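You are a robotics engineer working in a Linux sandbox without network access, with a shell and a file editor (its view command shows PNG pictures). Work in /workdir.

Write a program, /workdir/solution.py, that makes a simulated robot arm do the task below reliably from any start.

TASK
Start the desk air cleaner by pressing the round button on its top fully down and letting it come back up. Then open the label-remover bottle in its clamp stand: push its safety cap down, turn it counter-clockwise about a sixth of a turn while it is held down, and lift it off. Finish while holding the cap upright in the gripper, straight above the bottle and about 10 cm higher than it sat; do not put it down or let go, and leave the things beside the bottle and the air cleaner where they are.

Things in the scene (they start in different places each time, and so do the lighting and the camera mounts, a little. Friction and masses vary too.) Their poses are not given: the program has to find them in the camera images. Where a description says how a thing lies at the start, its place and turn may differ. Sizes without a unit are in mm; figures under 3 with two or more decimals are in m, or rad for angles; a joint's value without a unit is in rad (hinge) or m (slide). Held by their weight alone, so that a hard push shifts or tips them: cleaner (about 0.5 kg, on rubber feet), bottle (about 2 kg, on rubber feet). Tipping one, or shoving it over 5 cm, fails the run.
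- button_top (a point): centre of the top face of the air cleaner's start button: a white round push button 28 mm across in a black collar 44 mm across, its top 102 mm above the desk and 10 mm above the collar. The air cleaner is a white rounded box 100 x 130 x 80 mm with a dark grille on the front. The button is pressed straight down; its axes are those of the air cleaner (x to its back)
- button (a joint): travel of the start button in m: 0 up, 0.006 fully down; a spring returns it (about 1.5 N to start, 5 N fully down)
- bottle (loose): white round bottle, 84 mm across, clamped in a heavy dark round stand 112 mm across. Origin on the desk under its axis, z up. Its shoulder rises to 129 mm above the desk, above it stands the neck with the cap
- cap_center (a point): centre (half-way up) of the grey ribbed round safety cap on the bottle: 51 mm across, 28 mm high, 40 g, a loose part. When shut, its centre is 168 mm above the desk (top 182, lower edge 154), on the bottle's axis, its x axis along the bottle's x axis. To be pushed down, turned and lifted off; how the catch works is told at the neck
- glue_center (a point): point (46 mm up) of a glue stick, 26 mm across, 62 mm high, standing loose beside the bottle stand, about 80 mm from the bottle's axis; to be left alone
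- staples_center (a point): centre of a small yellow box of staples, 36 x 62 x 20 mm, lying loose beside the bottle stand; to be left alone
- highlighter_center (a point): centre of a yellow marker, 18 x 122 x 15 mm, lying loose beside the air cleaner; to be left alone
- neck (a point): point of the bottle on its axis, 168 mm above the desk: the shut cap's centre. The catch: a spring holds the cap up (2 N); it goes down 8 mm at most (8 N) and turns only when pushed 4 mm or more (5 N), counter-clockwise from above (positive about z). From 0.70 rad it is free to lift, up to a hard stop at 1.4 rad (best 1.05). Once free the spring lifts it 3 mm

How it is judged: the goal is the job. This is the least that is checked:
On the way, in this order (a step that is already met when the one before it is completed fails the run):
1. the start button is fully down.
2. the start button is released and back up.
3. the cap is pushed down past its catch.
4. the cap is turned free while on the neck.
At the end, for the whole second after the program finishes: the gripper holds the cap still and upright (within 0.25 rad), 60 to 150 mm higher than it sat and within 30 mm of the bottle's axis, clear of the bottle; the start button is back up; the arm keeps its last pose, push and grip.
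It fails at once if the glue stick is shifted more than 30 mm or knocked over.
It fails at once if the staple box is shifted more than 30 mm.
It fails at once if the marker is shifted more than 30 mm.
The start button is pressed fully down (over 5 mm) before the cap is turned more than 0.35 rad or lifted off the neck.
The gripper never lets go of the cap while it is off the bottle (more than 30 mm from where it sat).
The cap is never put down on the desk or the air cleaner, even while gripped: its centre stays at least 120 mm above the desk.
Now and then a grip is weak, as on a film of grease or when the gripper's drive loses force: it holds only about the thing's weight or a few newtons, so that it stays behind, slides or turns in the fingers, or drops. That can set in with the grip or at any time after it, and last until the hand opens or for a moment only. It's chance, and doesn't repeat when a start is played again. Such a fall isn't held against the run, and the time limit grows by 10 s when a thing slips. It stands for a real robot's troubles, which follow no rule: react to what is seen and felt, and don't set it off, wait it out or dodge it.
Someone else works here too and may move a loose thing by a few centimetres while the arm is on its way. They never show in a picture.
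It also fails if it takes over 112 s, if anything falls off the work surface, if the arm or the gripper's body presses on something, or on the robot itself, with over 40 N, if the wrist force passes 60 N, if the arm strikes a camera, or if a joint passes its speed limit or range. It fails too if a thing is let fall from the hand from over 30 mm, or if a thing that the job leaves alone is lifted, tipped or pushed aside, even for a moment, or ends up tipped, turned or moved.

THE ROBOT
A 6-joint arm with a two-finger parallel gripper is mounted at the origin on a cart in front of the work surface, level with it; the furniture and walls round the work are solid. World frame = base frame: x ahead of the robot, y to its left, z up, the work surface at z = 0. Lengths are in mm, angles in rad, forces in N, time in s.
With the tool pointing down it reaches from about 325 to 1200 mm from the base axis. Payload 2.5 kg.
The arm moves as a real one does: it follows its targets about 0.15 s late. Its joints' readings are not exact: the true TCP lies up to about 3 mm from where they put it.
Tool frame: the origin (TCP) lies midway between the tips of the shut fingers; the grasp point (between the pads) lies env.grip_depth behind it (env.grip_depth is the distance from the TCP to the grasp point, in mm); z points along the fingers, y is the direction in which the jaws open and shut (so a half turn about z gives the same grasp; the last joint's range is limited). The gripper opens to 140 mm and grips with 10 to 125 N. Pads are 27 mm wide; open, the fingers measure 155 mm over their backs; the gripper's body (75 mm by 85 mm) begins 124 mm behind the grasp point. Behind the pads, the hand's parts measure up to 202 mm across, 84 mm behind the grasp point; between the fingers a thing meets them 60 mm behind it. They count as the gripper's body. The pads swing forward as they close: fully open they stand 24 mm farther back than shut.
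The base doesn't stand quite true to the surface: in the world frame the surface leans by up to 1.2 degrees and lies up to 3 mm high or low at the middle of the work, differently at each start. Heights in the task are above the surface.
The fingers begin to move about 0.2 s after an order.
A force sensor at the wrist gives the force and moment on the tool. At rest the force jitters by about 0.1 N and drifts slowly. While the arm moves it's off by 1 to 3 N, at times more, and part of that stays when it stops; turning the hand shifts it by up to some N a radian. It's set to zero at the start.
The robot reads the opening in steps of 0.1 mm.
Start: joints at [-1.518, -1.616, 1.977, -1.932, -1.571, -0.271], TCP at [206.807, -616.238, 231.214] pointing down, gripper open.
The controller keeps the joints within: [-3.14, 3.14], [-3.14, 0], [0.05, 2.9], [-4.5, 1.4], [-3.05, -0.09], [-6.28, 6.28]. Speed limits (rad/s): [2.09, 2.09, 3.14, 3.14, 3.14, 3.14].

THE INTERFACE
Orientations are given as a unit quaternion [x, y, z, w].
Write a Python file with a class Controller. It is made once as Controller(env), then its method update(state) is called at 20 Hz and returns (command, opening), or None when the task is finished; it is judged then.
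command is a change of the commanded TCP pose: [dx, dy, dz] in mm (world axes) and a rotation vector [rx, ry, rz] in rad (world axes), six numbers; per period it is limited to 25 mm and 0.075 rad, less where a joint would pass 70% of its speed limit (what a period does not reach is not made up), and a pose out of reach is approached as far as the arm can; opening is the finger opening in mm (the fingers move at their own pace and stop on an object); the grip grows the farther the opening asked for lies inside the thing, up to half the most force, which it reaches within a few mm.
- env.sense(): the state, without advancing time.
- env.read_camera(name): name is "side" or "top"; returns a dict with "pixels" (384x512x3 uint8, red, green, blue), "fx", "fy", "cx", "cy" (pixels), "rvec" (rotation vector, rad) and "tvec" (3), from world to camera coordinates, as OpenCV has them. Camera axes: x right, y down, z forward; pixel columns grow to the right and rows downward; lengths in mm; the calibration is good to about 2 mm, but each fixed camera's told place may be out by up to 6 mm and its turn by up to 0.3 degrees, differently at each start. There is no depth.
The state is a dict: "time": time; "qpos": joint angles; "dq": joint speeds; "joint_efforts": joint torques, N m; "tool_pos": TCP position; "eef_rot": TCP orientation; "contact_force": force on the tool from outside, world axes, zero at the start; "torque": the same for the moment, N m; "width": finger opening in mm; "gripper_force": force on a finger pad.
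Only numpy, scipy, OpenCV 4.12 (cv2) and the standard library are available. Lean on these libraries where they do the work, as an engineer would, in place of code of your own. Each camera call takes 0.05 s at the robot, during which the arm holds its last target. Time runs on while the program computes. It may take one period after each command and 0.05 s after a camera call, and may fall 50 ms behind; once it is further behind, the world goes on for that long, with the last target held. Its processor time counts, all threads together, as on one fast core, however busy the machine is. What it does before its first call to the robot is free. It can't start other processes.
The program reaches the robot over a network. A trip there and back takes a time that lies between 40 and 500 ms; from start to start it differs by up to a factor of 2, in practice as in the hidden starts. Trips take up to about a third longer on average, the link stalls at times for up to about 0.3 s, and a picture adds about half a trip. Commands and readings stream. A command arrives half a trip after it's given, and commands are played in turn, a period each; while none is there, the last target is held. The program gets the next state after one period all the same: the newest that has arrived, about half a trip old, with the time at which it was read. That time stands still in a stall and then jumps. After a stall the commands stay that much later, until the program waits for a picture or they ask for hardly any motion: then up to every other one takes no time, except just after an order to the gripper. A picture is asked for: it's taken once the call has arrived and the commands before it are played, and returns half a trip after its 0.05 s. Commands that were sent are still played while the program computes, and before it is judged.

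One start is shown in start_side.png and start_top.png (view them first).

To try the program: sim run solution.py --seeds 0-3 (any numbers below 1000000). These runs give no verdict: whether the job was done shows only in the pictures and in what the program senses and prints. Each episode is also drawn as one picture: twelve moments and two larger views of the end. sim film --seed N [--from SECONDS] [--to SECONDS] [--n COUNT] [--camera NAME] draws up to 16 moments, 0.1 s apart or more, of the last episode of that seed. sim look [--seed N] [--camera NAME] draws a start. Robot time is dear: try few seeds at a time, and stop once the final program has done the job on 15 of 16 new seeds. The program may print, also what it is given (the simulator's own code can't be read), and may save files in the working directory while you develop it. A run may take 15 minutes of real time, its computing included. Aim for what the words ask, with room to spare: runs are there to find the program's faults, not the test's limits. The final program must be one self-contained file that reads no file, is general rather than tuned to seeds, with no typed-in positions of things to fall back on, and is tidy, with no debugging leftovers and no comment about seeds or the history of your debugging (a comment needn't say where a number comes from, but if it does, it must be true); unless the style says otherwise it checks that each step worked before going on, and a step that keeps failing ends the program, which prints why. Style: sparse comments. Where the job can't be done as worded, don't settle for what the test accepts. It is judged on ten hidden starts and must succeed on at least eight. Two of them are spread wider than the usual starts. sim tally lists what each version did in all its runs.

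View /workdir/start_side.png

View /workdir/start_top.png

```bash
cd /workdir; ls -la; sim --help; sim run --help; sim look --help; sim film --help; python3 -c "import cv2,scipy,sys;print(cv2.__version__,scipy.__version__,sys.version)"; nproc
```

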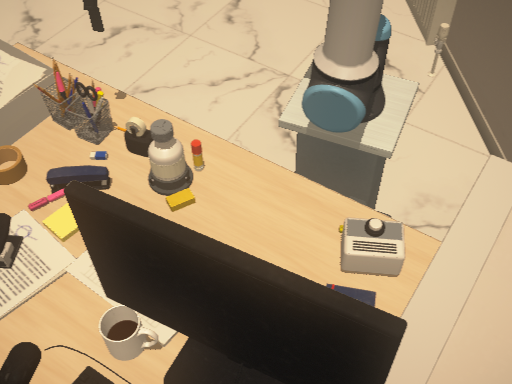

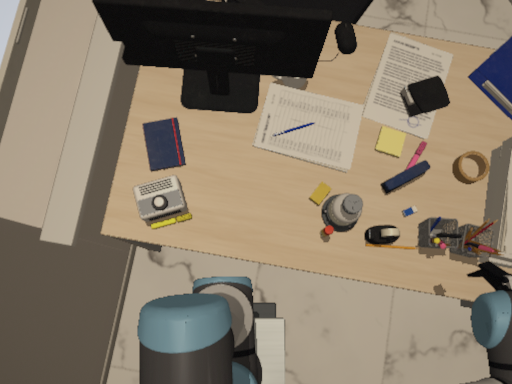

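```text
total 444
drwxr-xr-x  3 agent agent   4096 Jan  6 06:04 .
drwxr-xr-x 23 root  root    4096 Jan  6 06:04 ..
drwxr-xr-x  2 agent agent   4096 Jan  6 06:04 pics
-rw-r--r--  1 agent agent 225981 Jan  1  1970 start_side.png
-rw-r--r--  1 agent agent 210820 Jan  1  1970 start_top.png
usage: sim [-h] {run,look,film,tally} ...

positional arguments:
  {run,look,film,tally}

options:
  -h, --help            show this help message and exit
usage: sim run [-h] [--seeds SEEDS] [--film] program

positional arguments:
  program

options:
  -h, --help     show this help message and exit
  --seeds SEEDS
  --film
usage: sim look [-h] [--seed SEED] [--camera CAMERA]

options:
  -h, --help       show this help message and exit
  --seed SEED
  --camera CAMERA
usage: sim film [-h] [--seed SEED] [--from START] [--to STOP] [--n N]
                [--camera CAMERA]

options:
  -h, --help       show this help message and exit
  --seed SEED
  --from START
  --to STOP
  --n N
  --camera CAMERA
4.12.0 1.16.1 3.13.15 (main, Aug  5 2026, 12:25:43) [GCC 15.3.0]
4
```

```bash
cd /workdir; for s in 0 1 2 3; do sim look --seed $s; done; ls -la pics . ; sim tally
```

```text
picture: /workdir/pics/look_1.png
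picture: /workdir/pics/look_2.png
picture: /workdir/pics/look_3.png
picture: /workdir/pics/look_4.png
.:
total 444
drwxr-xr-x  3 agent agent   4096 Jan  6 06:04 .
drwxr-xr-x 23 root  root    4096 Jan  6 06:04 ..
drwxr-xr-x  2 agent agent   4096 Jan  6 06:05 pics
-rw-r--r--  1 agent agent 225981 Jan  1  1970 start_side.png
-rw-r--r--  1 agent agent 210820 Jan  1  1970 start_top.png

pics:
total 952
drwxr-xr-x 2 agent agent   4096 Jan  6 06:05 .
drwxr-xr-x 3 agent agent   4096 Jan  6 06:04 ..
-rw-r--r-- 1 agent agent 239801 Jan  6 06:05 look_1.png
-rw-r--r-- 1 agent agent 238258 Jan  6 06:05 look_2.png
-rw-r--r-- 1 agent agent 240659 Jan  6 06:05 look_3.png
-rw-r--r-- 1 agent agent 240397 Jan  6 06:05 look_4.png
no runs yet
```

```bash
cd /workdir; python3 -c "
import cv2
print(cv2.imread('pics/look_1.png').shape)"
cat > grab.py <<'E'
import numpy as np, pickle, time, os
class Controller:
    def __init__(s, env):
        s.env=env
        d={n:env.read_camera(n) for n in ('side','top')}
        d['side2']=env.read_camera('side'); d['top2']=env.read_camera('top')
        d['state']=env.sense(); d['gd']=env.grip_depth
        os.makedirs('data',exist_ok=True)
        k=len(os.listdir('data'))
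        pickle.dump(d,open('data/g_%d_%d.pkl'%(time.time()*1000,os.getpid()),'wb'))
        print(d['state'],d['gd'])
        for n in('side','top'): print({k:v for k,v in d[n].items() if k!='pixels'})
    def update(s,st): return None
E
sim run grab.py --seeds 0-1; ls data
```

View /workdir/pics/look_1.png

```text
(384, 512, 3)
seed 0: ran (4.88 s)
  peaks (forces smoothed over 0.04 s; joint_speed as a share of its limit): {'wrist_N': 0.04, 'joint_speed': 0.0}
  printed:
    {'time': 3.3167, 'qpos': array([-1.51800465, -1.6163007 ,  1.97739986, -1.93190197, -1.57079919,
           -0.27099483]), 'dq': array([-6.59233355e-04, -6.82119695e-05,  3.46632216e-04,  5.44668390e-04,
           -7.68450393e-04,  1.70547332e-04]), 'joint_efforts': array([-3.36221278e-01, -3.93423237e+01, -4.48559482e+01, -4.28298394e+00,
           -3.13095812e-03,  3.26497372e-02]), 'tool_pos': array([ 206.80428557, -616.23949648,  231.21438351]), 'eef_rot': array([ 8.11836987e-01, -5.83884154e-01,  9.12673932e-07,  3.42676807e-06]), 'contact_force': array([ 0.06706069, -0.01197817, -0.07760896]), 'torque': array([ 0.00288568, -0.00123069,  0.00072143]), 'gripper_force': 0.0, 'width': 139.997} 18.8
    {'fx': 600.0456890996232, 'fy': 600.0456890996232, 'cx': 259.9891009970502, 'cy': 193.54858980371338, 'rvec': array([ 1.43765914,  2.23514463, -0.79391928]), 'tvec': array([ 264.59757277, -239.28864794, 1673.93580799])}
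    {'fx': 491.04086357350997, 'fy': 491.04086357350997, 'cx': 252.8296097881983, 'cy': 190.97020089852856, 'rvec': array([ 2.11654629, -2.11290451,  0.19791071]), 'tvec': array([ -41.16825854,  521.74999862, 1337.88100191])}
seed 1: ran (4.03 s)
  peaks (forces smoothed over 0.04 s; joint_speed as a share of its limit): {'wrist_N': 0.03, 'joint_speed': 0.0}
  printed:
    {'time': 2.45, 'qpos': array([-1.51800329, -1.61630216,  1.97740086, -1.93190124, -1.57080101,
           -0.27099858]), 'dq': array([3.47788889e-04, 1.29150286e-04, 4.36524773e-04, 2.93269423e-05,
           1.55713672e-03, 2.60939178e-04]), 'joint_efforts': array([ 6.77160468e-01, -4.02727671e+01, -4.46937794e+01, -4.22299188e+00,
            4.74280431e-02,  1.55603192e-02]), 'tool_pos': array([ 206.80442414, -616.23834975,  231.2145522 ]), 'eef_rot': array([ 8.11838478e-01, -5.83882082e-01,  1.17934271e-07,  3.88789035e-06]), 'contact_force': array([-0.01638899,  0.01459053,  0.02265469]), 'torque': array([-0.0033711 ,  0.00182405,  0.00163175]), 'gripper_force': 0.0, 'width': 139.997} 18.8
    {'fx': 600.0456890996232, 'fy': 600.0456890996232, 'cx': 259.9891009970502, 'cy': 193.54858980371338, 'rvec': array([ 1.42969094,  2.22995583, -0.81259905]), 'tvec': array([ 272.18194357, -244.74225386, 1704.7758249 ])}
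    {'fx': 491.04086357350997, 'fy': 491.04086357350997, 'cx': 252.8296097881983, 'cy': 190.97020089852856, 'rvec': array([ 2.1237773 , -2.16362875,  0.17310214]), 'tvec': array([ -47.89845418,  489.59929936, 1350.13225731])}
2 run
g_1799215583122_954.pkl
g_1799215584790_952.pkl
```

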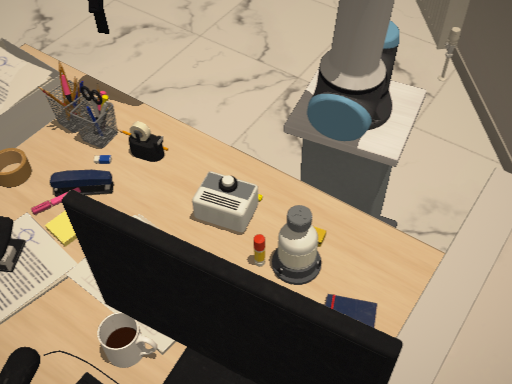

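```bash
cd /workdir; mkdir -p looks; for s in $(seq 0 23); do for c in side top; do p=$(sim look --seed $s --camera $c | awk '{print $2}'); mv $p looks/${c}_$s.png; done; done
python3 -c "
import cv2,numpy as np
for c in('side','top'):
    ims=[cv2.imread(f'looks/{c}_{s}.png') for s in range(12)]
    cv2.imwrite(f'm_{c}.png',np.vstack([np.hstack(ims[i*4:i*4+4]) for i in range(3)]))
"
```

View /workdir/m_side.png

View /workdir/m_top.png

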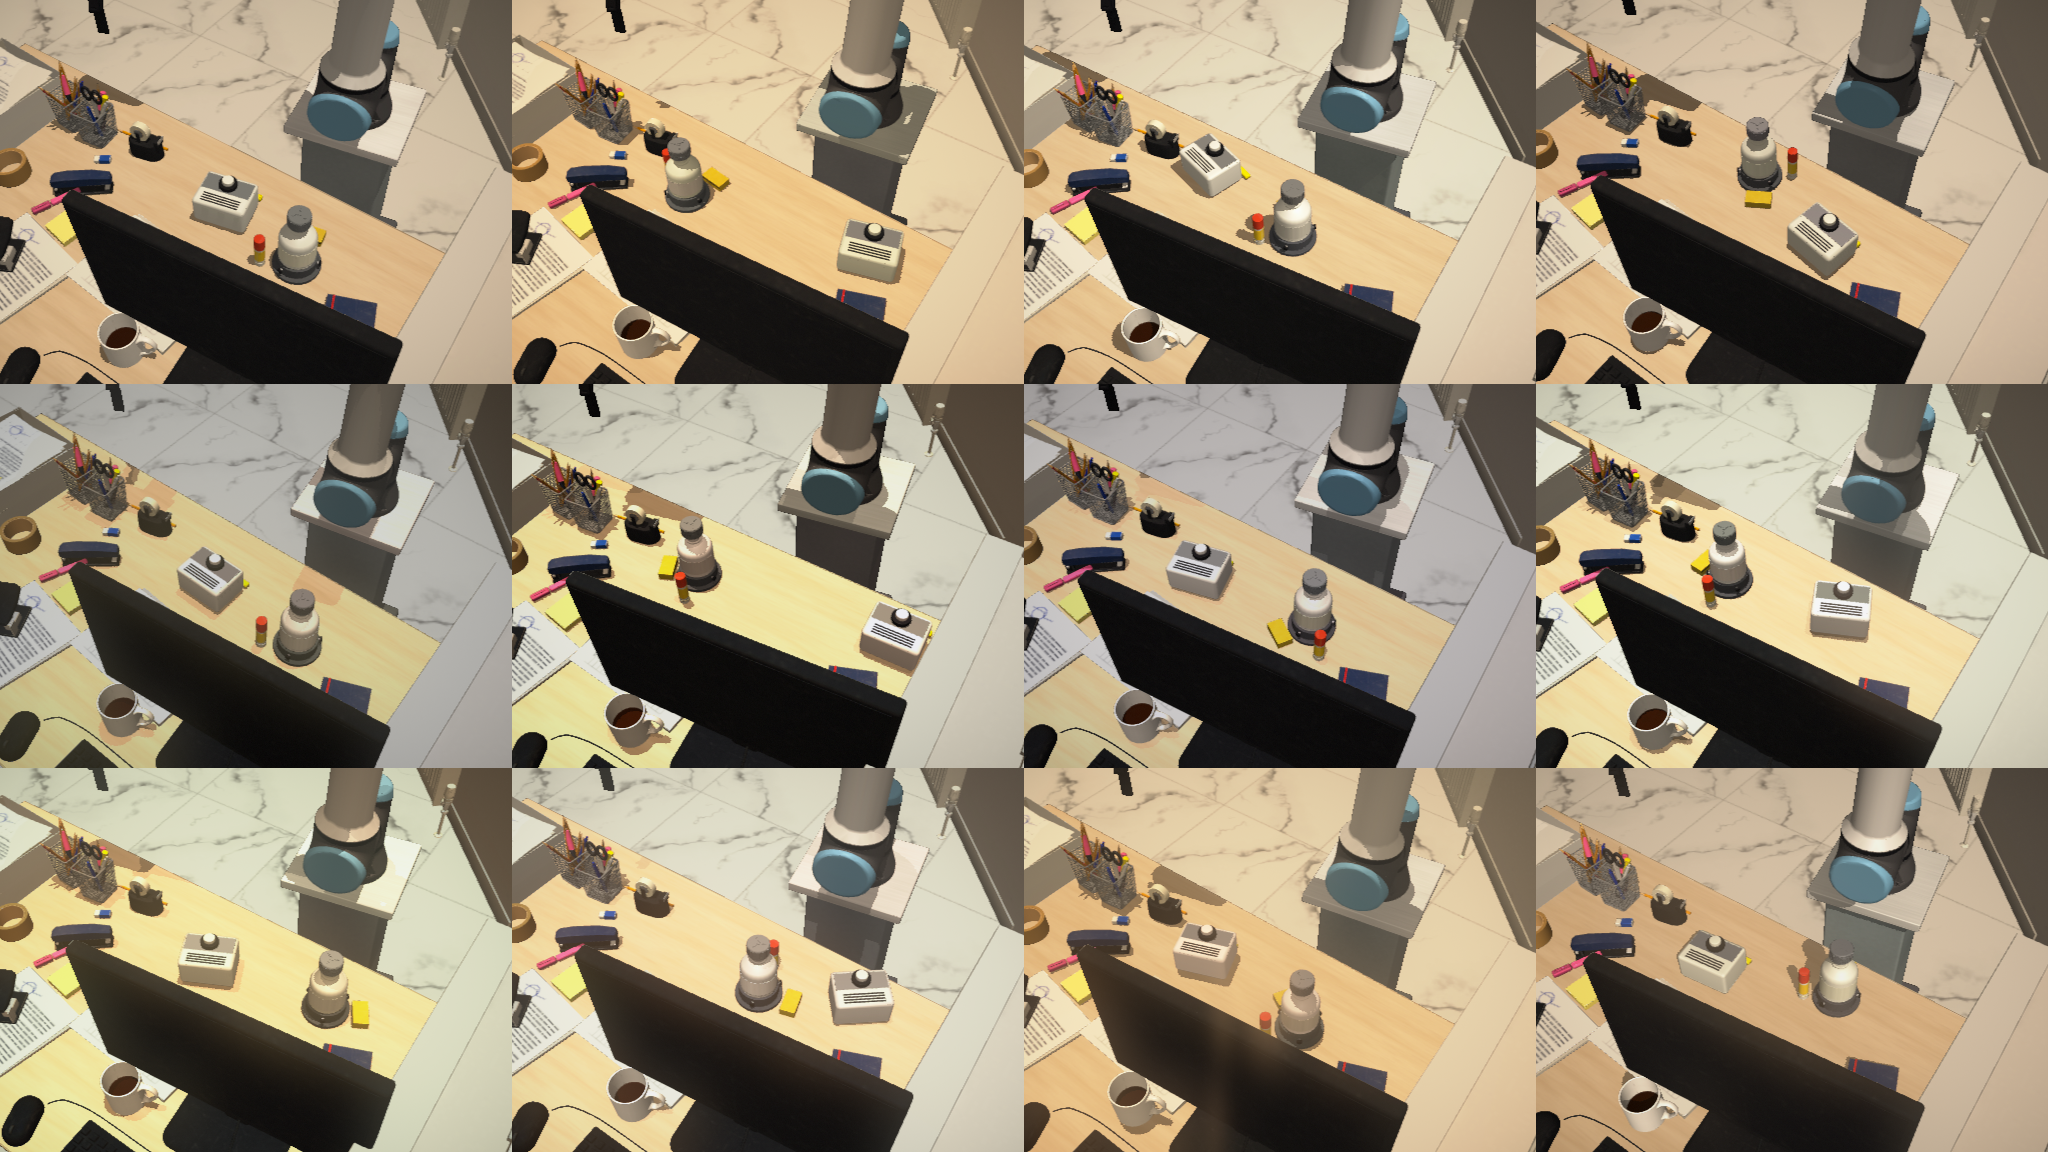

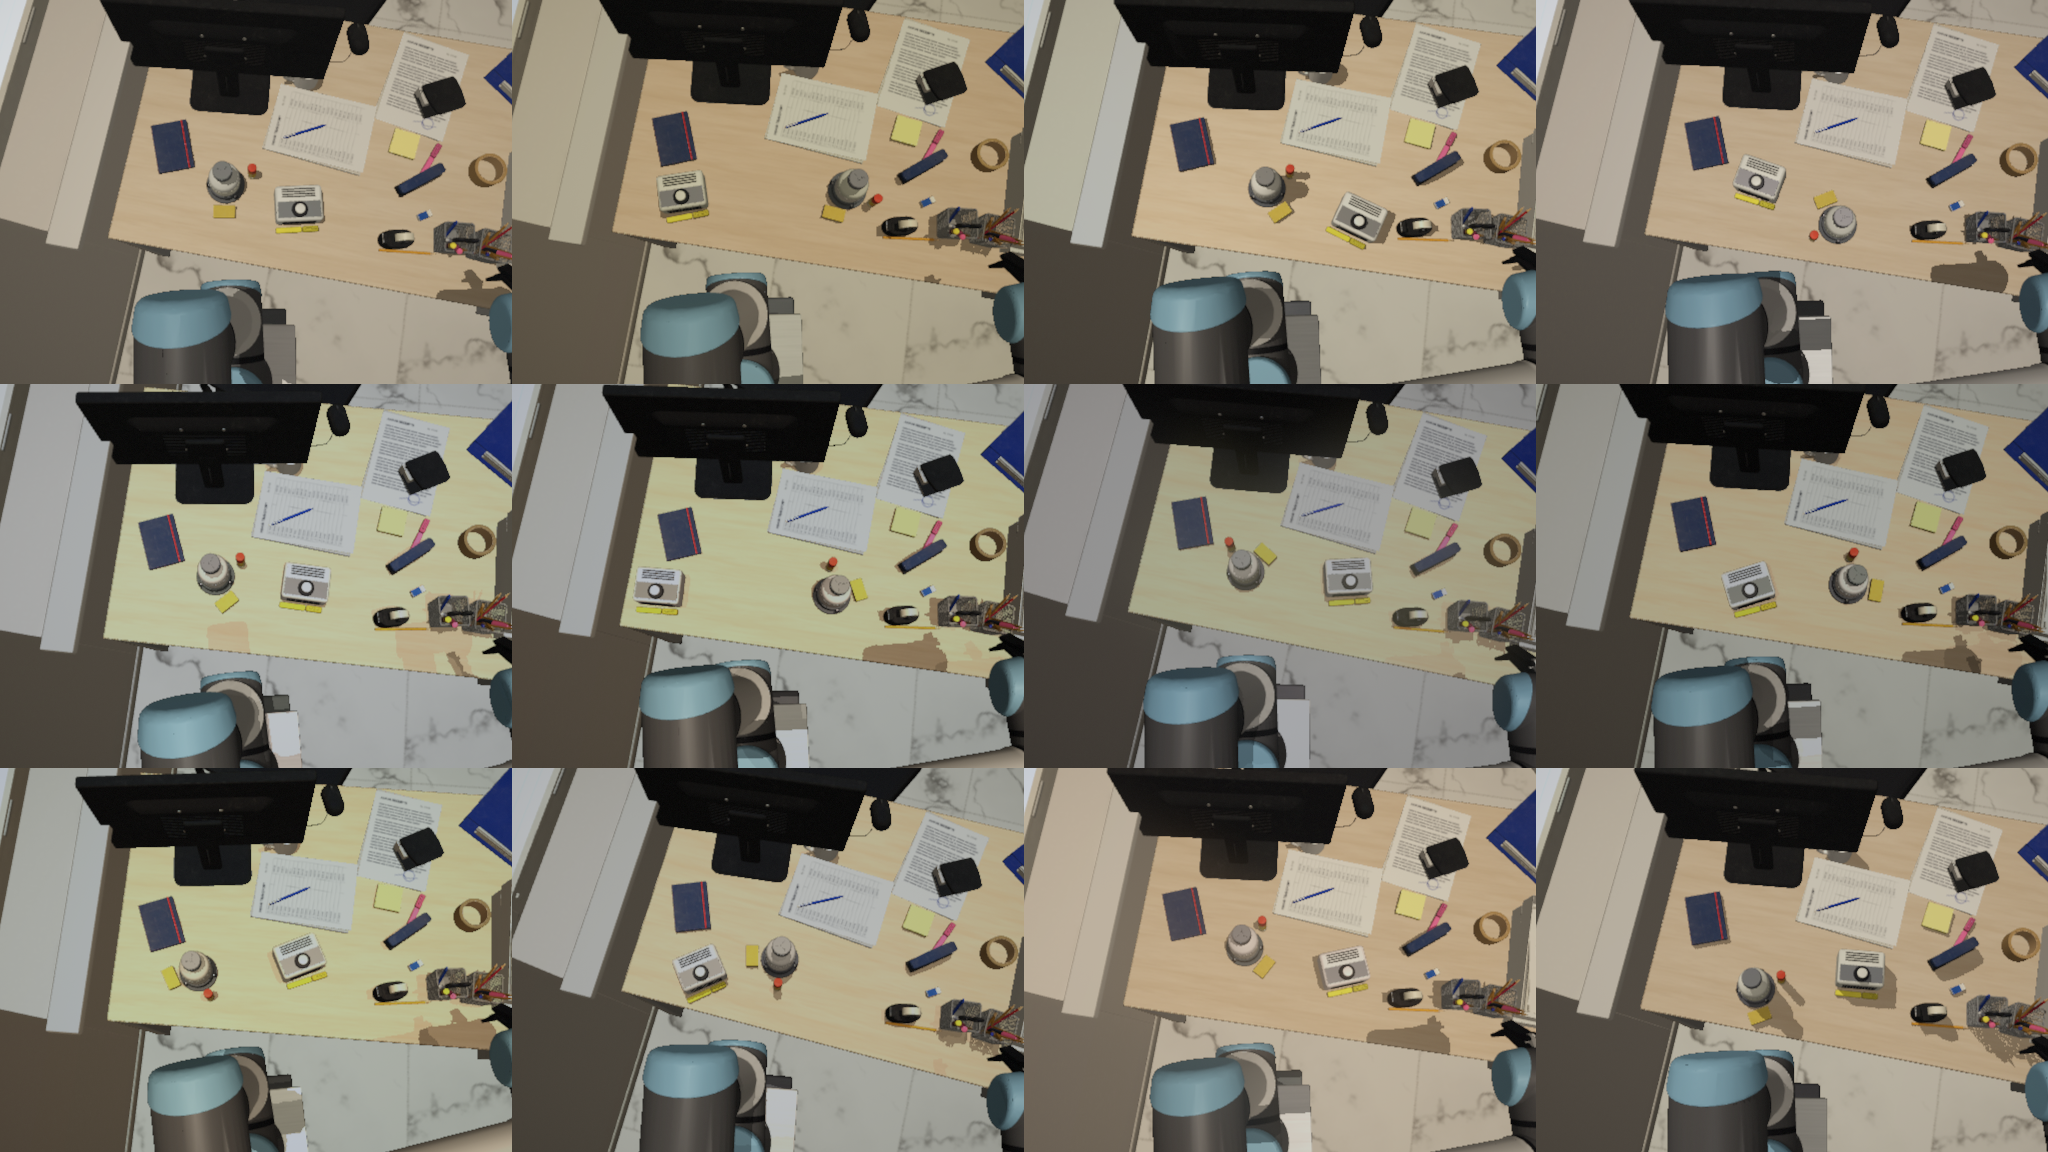

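```bash
cd /workdir; sim run grab.py --seeds 2-11 | grep -c ran; cat > geo.py <<'E'
import pickle,glob,cv2,numpy as np
def load():
    out={}
    for f in sorted(glob.glob('data/g_*.pkl')):
        d=pickle.load(open(f,'rb'))
        e=[np.abs(cv2.imread(f'looks/top_{s}.png')[...,::-1].astype(int)-d['top']['pixels']).mean() for s in range(24)]
        out[int(np.argmin(e))]=d; d['err']=min(e)
    return dict(sorted(out.items()))
def back(c,u,v,z):
    R=cv2.Rodrigues(c['rvec'])[0]; o=-R.T@c['tvec']; r=R.T@np.array([(u-c['cx'])/c['fx'],(v-c['cy'])/c['fy'],1]); return o+r*(z-o[2])/r[2]
if __name__=='__main__':
    D=load()
    for s,d in D.items():
        print(s,round(d['err'],2),[(-cv2.Rodrigues(d[n]['rvec'])[0].T@d[n]['tvec']).round() for n in('side','top')],d['state']['time'],np.abs(d['top']['pixels'].astype(int)-d['top2']['pixels']).mean())
    d=D[0]
    print(back(d['top'],300,208,102),back(d['side'],228,181,102),back(d['top'],225,171,182),back(d['side'],299,213,182))
    for p in[(108,238),(440,298),(150,60),(172,146),(395,240),(230,112)]:print(back(d['top'],*p,0))
    for z in (300,400,450,500): print(z,back(d['top'],135,64,z),back(d['top'],325,78,z),back(d['side'],65,200,z),back(d['side'],400,345,z))
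    t=[np.hstack([cv2.resize(D[s]['top']['pixels'][140:250,170:340],None,fx=5,fy=5,interpolation=cv2.INTER_CUBIC),cv2.resize(D[s]['side']['pixels'][165:275,180:350],None,fx=5,fy=5,interpolation=cv2.INTER_CUBIC)]) for s in (0,6,10)]
    cv2.imwrite('z.png',np.vstack(t)[...,::-1])
E
python3 geo.py
```

View /workdir/z.png

```text
10
0 0.38 [array([1243.,  271., 1145.]), array([ 252.,  -53., 1413.])] 3.3167 0.3815697564019097
1 0.4 [array([1280.,  289., 1148.]), array([ 275.,  -46., 1410.])] 2.45 0.4041120741102431
2 0.4 [array([1262.,  267., 1164.]), array([ 233.,  -75., 1433.])] 2.1167 0.4034491644965278
3 0.39 [array([1220.,  274., 1168.]), array([ 225.,  -64., 1422.])] 2.65 0.3907436794704861
4 0.39 [array([1263.,  294., 1155.]), array([ 270.,  -45., 1408.])] 3.4667 0.3932139078776042
5 0.42 [array([1272.,  258., 1152.]), array([ 229.,  -74., 1432.])] 3.1833 0.41522216796875
6 0.41 [array([1262.,  274., 1156.]), array([ 256.,  -73., 1439.])] 3.2083 0.4108022054036458
7 0.45 [array([1234.,  246., 1146.]), array([ 240.,  -62., 1402.])] 3.3167 0.4485694037543403
8 0.4 [array([1279.,  293., 1149.]), array([ 237.,  -40., 1426.])] 3.1 0.39739990234375
9 0.42 [array([1277.,  272., 1132.]), array([ 245.,  -44., 1433.])] 3.2917 0.415374755859375
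10 0.35 [array([1273.,  295., 1132.]), array([ 260.,  -64., 1441.])] 3.2917 0.3538038465711806
11 0.41 [array([1239.,  288., 1144.]), array([ 218.,  -42., 1399.])] 3.2333 0.4057990180121528
[ 464.92648846 -168.29886126  102.        ] [ 463.92842658 -160.32398021  102.        ] [548.30935144  30.42397621 182.        ] [540.14512844  40.67756506 182.        ]
[393.14392497 377.97817124   0.        ]
[ 226.44815642 -565.39600764    0.        ]
[946.04137726 280.44359056   0.        ]
[668.90477615 202.46856965   0.        ]
[ 388.80770931 -448.23703643    0.        ]
[775.93768732  30.04685458   0.        ]
300 [788.2931009  245.95935276 300.        ] [ 751.17947112 -216.37972045  300.        ] [ 774.16549157 -325.14205611  300.        ] [795.14730318 301.57194963 300.        ]
400 [740.13233698 219.12903912 400.        ] [ 706.35227413 -201.68248071  400.        ] [ 829.71477555 -254.62032984  400.        ] [848.21248703 297.89510935 400.        ]
450 [716.05195502 205.71388231 450.        ] [ 683.93867563 -194.33386085  450.        ] [ 857.48941754 -219.35946671  450.        ] [874.74507895 296.05668921 450.        ]
500 [691.97157306 192.29872549 500.        ] [ 661.52507713 -186.98524098  500.        ] [ 885.26405953 -184.09860358  500.        ] [901.27767087 294.21826906 500.        ]
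```

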